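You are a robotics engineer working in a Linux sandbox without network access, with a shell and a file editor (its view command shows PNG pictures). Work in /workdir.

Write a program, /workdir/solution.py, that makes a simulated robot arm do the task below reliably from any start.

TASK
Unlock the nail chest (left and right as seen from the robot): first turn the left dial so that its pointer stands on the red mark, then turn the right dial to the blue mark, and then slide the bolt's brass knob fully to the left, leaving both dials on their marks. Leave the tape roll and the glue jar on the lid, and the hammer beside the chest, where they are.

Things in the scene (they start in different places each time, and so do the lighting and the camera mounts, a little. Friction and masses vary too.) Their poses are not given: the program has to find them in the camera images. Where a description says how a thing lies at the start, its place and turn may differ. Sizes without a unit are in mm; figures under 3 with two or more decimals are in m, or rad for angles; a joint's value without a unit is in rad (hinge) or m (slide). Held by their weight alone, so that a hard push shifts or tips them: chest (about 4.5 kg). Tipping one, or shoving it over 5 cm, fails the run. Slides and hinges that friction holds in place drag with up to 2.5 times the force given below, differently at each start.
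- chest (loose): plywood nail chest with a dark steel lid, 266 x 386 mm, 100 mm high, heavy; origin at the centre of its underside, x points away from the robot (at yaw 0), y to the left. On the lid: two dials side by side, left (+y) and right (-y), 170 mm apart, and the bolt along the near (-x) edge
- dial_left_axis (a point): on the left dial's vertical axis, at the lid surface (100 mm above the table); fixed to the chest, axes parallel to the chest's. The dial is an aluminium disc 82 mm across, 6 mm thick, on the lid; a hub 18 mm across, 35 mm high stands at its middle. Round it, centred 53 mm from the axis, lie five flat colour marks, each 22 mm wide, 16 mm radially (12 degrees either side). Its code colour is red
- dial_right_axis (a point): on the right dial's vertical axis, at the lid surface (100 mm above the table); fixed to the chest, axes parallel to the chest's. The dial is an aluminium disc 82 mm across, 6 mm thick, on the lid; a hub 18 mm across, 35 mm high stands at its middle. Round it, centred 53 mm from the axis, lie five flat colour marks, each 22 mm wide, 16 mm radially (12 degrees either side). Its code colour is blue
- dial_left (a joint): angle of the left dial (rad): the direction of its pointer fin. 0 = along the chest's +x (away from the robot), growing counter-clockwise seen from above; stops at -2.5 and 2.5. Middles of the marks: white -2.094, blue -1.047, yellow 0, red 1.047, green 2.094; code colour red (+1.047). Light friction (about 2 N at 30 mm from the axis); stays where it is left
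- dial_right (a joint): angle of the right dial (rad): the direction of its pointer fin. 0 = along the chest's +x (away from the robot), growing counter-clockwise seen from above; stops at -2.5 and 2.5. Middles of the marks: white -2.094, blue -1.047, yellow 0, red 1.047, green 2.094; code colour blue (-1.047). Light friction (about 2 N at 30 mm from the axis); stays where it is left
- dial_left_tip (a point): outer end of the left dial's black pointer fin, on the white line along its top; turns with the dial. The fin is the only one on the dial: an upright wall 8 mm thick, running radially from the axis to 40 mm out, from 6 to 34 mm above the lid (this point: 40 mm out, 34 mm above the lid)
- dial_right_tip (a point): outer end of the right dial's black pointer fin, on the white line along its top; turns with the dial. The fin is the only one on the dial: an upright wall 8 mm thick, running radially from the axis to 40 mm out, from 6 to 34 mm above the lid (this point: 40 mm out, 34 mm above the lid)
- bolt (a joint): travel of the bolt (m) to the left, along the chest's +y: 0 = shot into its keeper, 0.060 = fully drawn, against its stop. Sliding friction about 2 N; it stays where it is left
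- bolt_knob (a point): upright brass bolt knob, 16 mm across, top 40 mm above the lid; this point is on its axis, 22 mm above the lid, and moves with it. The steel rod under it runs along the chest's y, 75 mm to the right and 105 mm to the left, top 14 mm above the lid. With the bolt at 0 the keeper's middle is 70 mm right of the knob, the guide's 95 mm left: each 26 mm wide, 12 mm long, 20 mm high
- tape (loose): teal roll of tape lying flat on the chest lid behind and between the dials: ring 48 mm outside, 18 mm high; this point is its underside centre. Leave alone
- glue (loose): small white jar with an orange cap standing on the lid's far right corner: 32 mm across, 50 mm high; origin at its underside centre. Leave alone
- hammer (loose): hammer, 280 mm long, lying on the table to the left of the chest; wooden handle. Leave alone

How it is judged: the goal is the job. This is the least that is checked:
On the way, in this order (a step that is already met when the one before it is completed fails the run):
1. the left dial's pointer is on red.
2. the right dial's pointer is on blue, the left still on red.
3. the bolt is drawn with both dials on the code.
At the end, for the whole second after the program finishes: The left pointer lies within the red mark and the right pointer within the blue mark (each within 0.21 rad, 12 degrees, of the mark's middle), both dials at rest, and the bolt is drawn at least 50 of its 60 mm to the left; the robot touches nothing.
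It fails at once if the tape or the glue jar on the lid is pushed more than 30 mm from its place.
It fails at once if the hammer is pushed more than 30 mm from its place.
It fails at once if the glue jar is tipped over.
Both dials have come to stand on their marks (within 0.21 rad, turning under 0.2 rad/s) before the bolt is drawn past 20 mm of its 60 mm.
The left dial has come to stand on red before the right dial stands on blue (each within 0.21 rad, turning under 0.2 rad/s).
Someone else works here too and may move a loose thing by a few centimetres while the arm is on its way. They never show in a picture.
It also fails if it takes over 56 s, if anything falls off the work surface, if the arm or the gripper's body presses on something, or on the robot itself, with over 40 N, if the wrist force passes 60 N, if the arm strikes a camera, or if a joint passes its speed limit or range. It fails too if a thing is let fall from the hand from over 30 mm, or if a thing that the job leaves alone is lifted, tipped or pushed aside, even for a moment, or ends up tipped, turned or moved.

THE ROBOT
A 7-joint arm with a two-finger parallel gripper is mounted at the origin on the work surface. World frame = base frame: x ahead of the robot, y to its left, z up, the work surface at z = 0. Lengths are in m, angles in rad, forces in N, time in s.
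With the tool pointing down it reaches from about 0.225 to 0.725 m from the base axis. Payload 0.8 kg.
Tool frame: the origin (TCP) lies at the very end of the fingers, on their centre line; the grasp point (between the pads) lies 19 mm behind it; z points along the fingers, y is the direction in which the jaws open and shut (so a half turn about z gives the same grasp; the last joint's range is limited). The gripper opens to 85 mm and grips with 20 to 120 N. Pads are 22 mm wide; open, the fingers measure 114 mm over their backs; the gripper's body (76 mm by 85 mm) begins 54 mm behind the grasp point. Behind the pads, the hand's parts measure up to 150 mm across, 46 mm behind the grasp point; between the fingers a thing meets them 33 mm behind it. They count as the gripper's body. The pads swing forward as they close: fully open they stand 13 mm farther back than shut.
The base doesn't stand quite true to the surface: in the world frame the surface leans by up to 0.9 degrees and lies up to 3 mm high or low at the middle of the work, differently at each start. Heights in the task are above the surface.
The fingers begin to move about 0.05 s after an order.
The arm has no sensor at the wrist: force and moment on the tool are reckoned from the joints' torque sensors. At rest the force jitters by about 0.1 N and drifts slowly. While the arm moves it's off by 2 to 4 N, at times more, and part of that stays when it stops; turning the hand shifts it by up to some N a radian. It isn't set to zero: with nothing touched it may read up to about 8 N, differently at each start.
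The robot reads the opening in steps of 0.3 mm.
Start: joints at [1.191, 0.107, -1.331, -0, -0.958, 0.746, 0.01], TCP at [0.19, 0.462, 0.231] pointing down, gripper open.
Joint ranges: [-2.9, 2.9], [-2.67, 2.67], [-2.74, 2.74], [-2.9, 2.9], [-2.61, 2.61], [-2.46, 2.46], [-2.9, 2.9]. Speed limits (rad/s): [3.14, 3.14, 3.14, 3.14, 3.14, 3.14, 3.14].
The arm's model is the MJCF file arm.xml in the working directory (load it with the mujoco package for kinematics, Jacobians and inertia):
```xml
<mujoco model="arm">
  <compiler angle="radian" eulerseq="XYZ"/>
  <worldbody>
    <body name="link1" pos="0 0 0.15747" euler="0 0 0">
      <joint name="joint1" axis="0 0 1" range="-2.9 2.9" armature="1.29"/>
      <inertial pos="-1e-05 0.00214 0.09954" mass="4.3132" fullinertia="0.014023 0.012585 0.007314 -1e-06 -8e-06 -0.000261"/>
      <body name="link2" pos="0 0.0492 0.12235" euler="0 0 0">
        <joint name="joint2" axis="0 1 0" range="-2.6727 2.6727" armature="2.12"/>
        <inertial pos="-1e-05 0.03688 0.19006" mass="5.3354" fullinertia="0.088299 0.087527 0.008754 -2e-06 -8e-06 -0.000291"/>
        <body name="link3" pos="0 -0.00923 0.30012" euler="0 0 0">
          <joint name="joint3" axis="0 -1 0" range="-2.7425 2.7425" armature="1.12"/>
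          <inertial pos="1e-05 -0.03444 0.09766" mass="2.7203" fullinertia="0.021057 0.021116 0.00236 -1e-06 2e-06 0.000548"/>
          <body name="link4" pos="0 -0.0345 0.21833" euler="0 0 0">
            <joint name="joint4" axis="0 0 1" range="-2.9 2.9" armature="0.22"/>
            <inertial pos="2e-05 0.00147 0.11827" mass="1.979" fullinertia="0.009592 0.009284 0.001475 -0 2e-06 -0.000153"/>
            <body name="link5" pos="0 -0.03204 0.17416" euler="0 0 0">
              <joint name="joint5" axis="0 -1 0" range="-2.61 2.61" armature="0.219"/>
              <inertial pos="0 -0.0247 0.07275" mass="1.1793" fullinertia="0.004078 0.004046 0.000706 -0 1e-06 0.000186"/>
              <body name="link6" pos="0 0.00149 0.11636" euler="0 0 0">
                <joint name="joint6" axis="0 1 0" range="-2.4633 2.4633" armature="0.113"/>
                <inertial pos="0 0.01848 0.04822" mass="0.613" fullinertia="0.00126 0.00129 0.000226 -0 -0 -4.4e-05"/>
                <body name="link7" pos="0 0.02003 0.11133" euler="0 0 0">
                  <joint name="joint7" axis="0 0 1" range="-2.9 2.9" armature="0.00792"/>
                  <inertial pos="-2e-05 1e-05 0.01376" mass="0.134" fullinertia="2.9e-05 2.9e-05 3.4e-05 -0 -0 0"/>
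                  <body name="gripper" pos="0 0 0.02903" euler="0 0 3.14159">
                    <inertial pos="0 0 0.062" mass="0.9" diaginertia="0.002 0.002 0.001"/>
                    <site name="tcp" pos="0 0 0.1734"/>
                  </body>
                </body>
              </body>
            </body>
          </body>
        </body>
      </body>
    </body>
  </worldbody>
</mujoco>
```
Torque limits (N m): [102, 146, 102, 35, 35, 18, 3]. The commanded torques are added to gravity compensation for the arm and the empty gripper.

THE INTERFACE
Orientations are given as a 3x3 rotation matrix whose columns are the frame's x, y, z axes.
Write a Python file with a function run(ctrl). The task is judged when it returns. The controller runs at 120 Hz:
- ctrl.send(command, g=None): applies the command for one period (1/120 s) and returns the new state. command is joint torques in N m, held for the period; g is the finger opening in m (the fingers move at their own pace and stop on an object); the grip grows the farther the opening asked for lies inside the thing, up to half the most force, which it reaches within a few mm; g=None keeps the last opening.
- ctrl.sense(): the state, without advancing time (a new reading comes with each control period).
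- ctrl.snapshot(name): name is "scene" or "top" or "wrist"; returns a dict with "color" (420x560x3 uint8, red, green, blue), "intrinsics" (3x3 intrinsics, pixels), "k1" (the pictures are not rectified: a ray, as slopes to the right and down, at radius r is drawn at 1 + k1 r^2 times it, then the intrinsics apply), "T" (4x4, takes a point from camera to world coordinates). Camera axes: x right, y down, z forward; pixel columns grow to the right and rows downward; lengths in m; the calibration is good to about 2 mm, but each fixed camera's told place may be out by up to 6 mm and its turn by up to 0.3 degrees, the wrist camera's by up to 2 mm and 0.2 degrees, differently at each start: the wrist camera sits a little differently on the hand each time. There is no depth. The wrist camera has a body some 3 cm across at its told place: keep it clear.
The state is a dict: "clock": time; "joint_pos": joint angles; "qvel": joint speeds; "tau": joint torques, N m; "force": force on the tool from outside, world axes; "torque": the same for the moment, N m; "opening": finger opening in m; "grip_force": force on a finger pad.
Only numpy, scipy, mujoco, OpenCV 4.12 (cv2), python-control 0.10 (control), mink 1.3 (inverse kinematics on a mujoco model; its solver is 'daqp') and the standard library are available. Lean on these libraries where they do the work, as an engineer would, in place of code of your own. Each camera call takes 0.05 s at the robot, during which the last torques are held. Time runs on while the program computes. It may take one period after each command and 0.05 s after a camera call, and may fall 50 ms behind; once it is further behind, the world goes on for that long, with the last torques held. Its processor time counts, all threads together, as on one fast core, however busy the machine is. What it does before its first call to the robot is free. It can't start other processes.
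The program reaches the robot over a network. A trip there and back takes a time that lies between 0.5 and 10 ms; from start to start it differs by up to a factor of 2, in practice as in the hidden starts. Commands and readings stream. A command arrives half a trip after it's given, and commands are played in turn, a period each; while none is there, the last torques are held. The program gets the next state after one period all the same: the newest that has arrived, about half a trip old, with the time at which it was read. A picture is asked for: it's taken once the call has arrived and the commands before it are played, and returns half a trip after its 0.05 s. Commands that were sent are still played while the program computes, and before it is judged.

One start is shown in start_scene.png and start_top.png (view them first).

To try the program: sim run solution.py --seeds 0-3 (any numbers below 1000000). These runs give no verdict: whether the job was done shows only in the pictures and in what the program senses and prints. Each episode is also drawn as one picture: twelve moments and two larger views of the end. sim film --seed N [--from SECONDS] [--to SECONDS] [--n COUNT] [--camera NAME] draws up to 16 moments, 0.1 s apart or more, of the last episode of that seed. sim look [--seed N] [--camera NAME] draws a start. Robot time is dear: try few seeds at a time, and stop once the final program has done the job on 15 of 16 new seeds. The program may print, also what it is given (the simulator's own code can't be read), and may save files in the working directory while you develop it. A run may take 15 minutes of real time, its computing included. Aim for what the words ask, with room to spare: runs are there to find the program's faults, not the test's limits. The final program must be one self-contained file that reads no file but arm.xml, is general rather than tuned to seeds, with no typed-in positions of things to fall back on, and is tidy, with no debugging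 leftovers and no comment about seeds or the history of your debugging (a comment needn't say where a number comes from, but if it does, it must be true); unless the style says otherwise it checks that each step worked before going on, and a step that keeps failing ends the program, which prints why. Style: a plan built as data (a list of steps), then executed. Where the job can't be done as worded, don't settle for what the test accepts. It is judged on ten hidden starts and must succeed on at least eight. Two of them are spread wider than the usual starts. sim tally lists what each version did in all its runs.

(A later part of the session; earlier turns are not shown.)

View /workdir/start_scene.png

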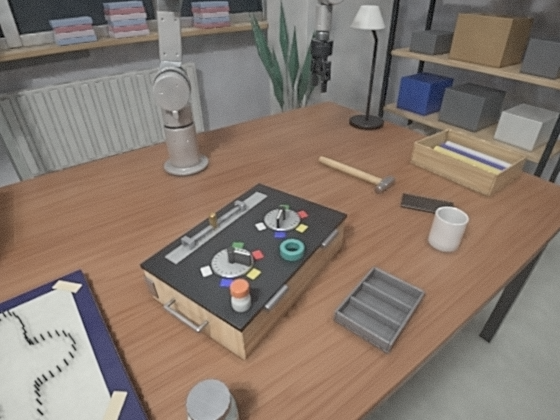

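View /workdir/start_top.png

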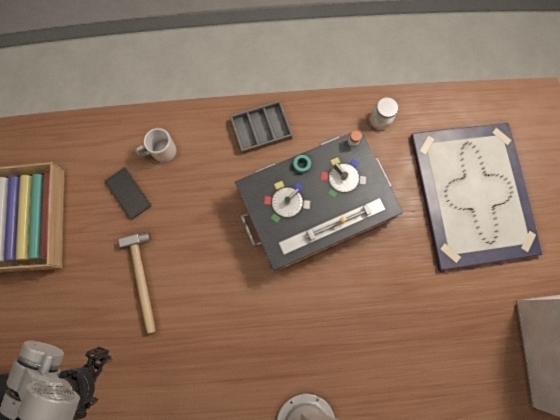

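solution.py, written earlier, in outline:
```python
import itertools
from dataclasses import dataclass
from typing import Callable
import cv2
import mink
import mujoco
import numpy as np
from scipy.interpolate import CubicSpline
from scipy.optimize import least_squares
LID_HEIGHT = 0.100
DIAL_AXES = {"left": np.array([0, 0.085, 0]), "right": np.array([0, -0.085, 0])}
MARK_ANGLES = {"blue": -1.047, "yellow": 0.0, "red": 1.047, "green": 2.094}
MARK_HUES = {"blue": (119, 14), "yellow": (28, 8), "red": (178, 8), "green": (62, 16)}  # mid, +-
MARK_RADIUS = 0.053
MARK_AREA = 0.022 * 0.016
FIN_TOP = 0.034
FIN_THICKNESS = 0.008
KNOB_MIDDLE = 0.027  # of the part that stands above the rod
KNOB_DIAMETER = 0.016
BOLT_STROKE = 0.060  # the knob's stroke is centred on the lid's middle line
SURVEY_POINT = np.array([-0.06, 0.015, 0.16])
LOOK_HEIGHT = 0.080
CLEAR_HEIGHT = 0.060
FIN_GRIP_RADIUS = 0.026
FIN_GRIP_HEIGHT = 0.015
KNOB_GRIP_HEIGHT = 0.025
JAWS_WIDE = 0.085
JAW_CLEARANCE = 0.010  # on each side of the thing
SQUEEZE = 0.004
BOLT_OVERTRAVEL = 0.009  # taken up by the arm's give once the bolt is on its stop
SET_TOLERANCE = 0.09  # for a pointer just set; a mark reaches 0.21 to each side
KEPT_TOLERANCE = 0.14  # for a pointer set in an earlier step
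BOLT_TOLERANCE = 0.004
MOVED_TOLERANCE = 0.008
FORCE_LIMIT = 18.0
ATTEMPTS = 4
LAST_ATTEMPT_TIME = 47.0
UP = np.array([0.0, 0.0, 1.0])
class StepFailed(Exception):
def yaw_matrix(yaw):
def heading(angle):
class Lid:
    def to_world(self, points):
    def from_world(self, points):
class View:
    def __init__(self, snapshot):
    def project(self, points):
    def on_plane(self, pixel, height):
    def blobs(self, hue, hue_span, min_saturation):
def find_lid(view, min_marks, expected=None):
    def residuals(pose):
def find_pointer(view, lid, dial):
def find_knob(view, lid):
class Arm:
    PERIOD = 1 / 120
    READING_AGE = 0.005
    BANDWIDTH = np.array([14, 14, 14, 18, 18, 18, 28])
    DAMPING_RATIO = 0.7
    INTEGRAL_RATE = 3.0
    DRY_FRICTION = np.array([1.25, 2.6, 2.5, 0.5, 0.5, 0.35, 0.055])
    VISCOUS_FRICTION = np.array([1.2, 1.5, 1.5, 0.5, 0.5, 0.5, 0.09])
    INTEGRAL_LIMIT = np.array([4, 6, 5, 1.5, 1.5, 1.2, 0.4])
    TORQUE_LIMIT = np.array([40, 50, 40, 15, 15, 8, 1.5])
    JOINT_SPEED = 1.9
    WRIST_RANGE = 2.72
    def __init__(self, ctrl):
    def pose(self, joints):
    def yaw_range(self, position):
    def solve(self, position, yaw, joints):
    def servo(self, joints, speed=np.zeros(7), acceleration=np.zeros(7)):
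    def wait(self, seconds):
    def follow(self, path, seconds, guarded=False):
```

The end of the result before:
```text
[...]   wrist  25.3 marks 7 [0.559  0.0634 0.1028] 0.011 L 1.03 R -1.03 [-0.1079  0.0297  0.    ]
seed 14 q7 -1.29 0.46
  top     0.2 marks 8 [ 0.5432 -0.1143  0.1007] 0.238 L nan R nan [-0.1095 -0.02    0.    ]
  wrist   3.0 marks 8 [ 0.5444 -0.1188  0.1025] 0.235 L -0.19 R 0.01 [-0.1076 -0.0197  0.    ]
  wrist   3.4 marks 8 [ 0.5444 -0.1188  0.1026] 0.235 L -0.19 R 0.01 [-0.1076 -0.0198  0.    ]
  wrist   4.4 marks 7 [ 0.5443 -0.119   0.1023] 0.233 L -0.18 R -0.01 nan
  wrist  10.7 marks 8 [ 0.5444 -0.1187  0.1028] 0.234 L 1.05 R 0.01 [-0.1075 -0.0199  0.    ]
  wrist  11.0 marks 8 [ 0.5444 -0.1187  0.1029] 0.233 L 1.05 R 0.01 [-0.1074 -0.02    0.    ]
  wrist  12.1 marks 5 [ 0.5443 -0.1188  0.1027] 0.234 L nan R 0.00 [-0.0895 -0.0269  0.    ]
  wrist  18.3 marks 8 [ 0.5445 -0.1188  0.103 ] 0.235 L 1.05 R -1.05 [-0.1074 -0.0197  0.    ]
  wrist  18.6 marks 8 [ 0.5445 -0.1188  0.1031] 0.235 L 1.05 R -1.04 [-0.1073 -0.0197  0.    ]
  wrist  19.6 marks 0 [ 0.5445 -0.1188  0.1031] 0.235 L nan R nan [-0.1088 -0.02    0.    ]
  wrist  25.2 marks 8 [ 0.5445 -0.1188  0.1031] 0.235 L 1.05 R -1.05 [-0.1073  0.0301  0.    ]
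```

```bash
cd /workdir; cat > st.py <<'E'
from solution import *
import pickle,sys,collections
seeds=sys.argv[1:]
D={s:pickle.load(open(f'data/s{s}.pkl','rb'))[0] for s in seeds}
cv2.imwrite('m.png',np.vstack([np.hstack([D[s][i][2]['color'][...,::-1] for i in (1,3,-1)]) for s in seeds[-4:]]))
rng=np.random.default_rng(0)
V={'none':lambda i:i,'dark.6':lambda i:i*.6,'dark.45':lambda i:i*.45,'bright1.4':lambda i:i*1.4,'warm':lambda i:i*[1.1,1,.87],'cool':lambda i:i*[.9,1,1.12],'green':lambda i:i*[.94,1.06,.94],'haze':lambda i:i*.8+60,'noise':lambda i:i+rng.normal(0,8,i.shape)}
def ev(S,f):
    mk=lambda i:View(dict(S[i][2],color=np.clip(f(S[i][2]['color'].astype(float)),0,255).astype(np.uint8)))
    st='top'
    try:
        l=find_lid(mk(0),5);st='survey';v=mk(1);l=find_lid(v,4,l);o=[*l.origin,*find_knob(v,l)[:2]]
        st='hover';v=mk(3);l=find_lid(v,3,l);o+=[*l.origin];a=[find_pointer(v,l,'left')]
        st='end';v=mk(-1);l=find_lid(v,4,l);o+=[*find_knob(v,l)[:2],*find_knob(mk(-2),l)[:2]];a+=[find_pointer(v,l,d) for d in DIAL_AXES]
        return np.array(o),np.array(a)
    except StepFailed as e: return st+':'+str(e)[:16]
ref={s:ev(D[s],V['none']) for s in seeds}
for n,f in V.items():
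    out=[]
    for s in seeds:
        r=ev(D[s],f);out.append(r if isinstance(r,str) else '%.1fmm/%.2f'%(1e3*abs(r[0]-ref[s][0]).max(),abs(r[1]-ref[s][1]).max()))
    print(n,out)
E
python3 st.py 3 4 10 11 12 13 14
python3 - <<'E'
from solution import *
import pickle
for s in (10,11,12,13,14):
  S=pickle.load(open(f'/workdir/data/s{s}.pkl','rb'))[0]
  for i in (0,1):
    v=View(S[i][2]);l=find_lid(v,5);h=cv2.cvtColor(cv2.GaussianBlur(v.rgb,(3,3),0),cv2.COLOR_RGB2HSV)
    P=[a+MARK_RADIUS*heading(t) for a in DIAL_AXES.values() for t in MARK_ANGLES.values()]+[np.array([-.06,0,0]),find_knob(v,l)+.04*UP]
    print(s,i,*[h[int(p[1]+.5),int(p[0]+.5)] for p in v.project(l.to_world(np.array(P)))])
E
```

View /workdir/m.png

```text
none ['0.0mm/0.00', '0.0mm/0.00', '0.0mm/0.00', '0.0mm/0.00', '0.0mm/0.00', '0.0mm/0.00', '0.0mm/0.00']
dark.6 ['0.1mm/0.00', '0.5mm/0.00', '0.3mm/0.00', '0.6mm/0.00', '0.1mm/0.00', '0.2mm/0.00', '0.1mm/0.00']
dark.45 ['0.8mm/0.00', '3.2mm/0.00', 'top:only 3 of the di', '3.0mm/0.00', '0.5mm/0.00', '1.1mm/0.00', 'top:only 4 of the di']
bright1.4 ['1.4mm/0.00', '4.4mm/0.00', '5.1mm/0.00', '1.9mm/0.00', '1.2mm/0.01', '1.2mm/0.04', '1.3mm/0.01']
warm ['2.5mm/0.00', '1.7mm/0.01', '1.2mm/0.01', '1.3mm/0.00', '2.9mm/0.00', '1.7mm/0.01', "survey:the bolt's knob "]
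cool ['3.0mm/0.01', "survey:the bolt's knob ", '2.9mm/0.00', '2.2mm/0.00', '2.6mm/0.00', '3.4mm/0.01', '3.3mm/0.00']
green ['0.2mm/0.00', 'top:only 4 of the di', '3.9mm/0.00', 'top:only 4 of the di', '0.3mm/0.00', '0.6mm/0.01', '0.2mm/0.00']
haze ['2.1mm/0.00', '2.6mm/0.01', '0.7mm/0.01', '2.3mm/0.00', '1.5mm/0.00', '2.0mm/0.00', '1.4mm/0.00']
noise ['0.3mm/0.00', '0.3mm/0.00', '0.1mm/0.00', '0.2mm/0.00', '0.2mm/0.00', '0.3mm/0.00', '0.3mm/0.00']
10 0 [120 124 136] [ 24 102 197] [  1 135 177] [ 54  84 124] [120 121 154] [ 24  93 181] [  1 137 182] [ 56  81 132] [15 13 81] [ 17  88 192]
10 1 [119 146 185] [ 26 121 221] [  1 153 224] [ 58  97 165] [119 130 208] [ 26 125 184] [  1 150 225] [ 58  94 162] [ 75   5 109] [ 19 121 247]
11 0 [120 116 197] [ 24  97 225] [  1 129 215] [ 55  84 160] [120 122 202] [ 24  98 237] [  1 135 227] [ 55  88 168] [ 5 15 99] [ 18  88 191]
11 1 [119 152 220] [ 26 118 217] [  0 159 196] [ 60 106 159] [119 142 225] [ 26 117 226] [  0 149 236] [ 60 106 168] [128  10  99] [ 19 117 231]
12 0 [120 121 181] [ 24  98 216] [  1 127 198] [ 56  78 148] [119 129 190] [ 24  99 222] [  1 133 202] [ 56  80 144] [ 0  6 84] [ 16  89 203]
12 1 [119 145 223] [ 26 113 222] [  0 147 222] [ 60 104 160] [119 141 233] [ 26 113 226] [  0 146 233] [ 59  98 161] [120  11  90] [ 18 124 194]
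13 0 [120 111 165] [ 24  96 202] [  1 126 190] [ 54  72 142] [120 123 158] [ 24  99 195] [  1 131 187] [ 56  80 134] [170   8  94] [ 18  84 183]
13 1 [119 133 222] [ 25 110 227] [  1  99 242] [ 56  43 201] [119 151 215] [ 26 120 219] [  0 148 228] [ 59  92 163] [128  10 106] [ 19 121 196]
14 0 [120 104 166] [ 24 100 202] [  1 135 185] [ 55  81 133] [120 114 157] [ 24  92 205] [  1 124 191] [ 54  72 139] [ 6 14 91] [ 17  83 200]
14 1 [119 131 253] [ 26 112 249] [  1 140 254] [ 59 102 188] [118 126 254] [ 26  99 248] [  1 125 254] [ 58  92 191] [ 30   3 101] [ 19 118 223]
```

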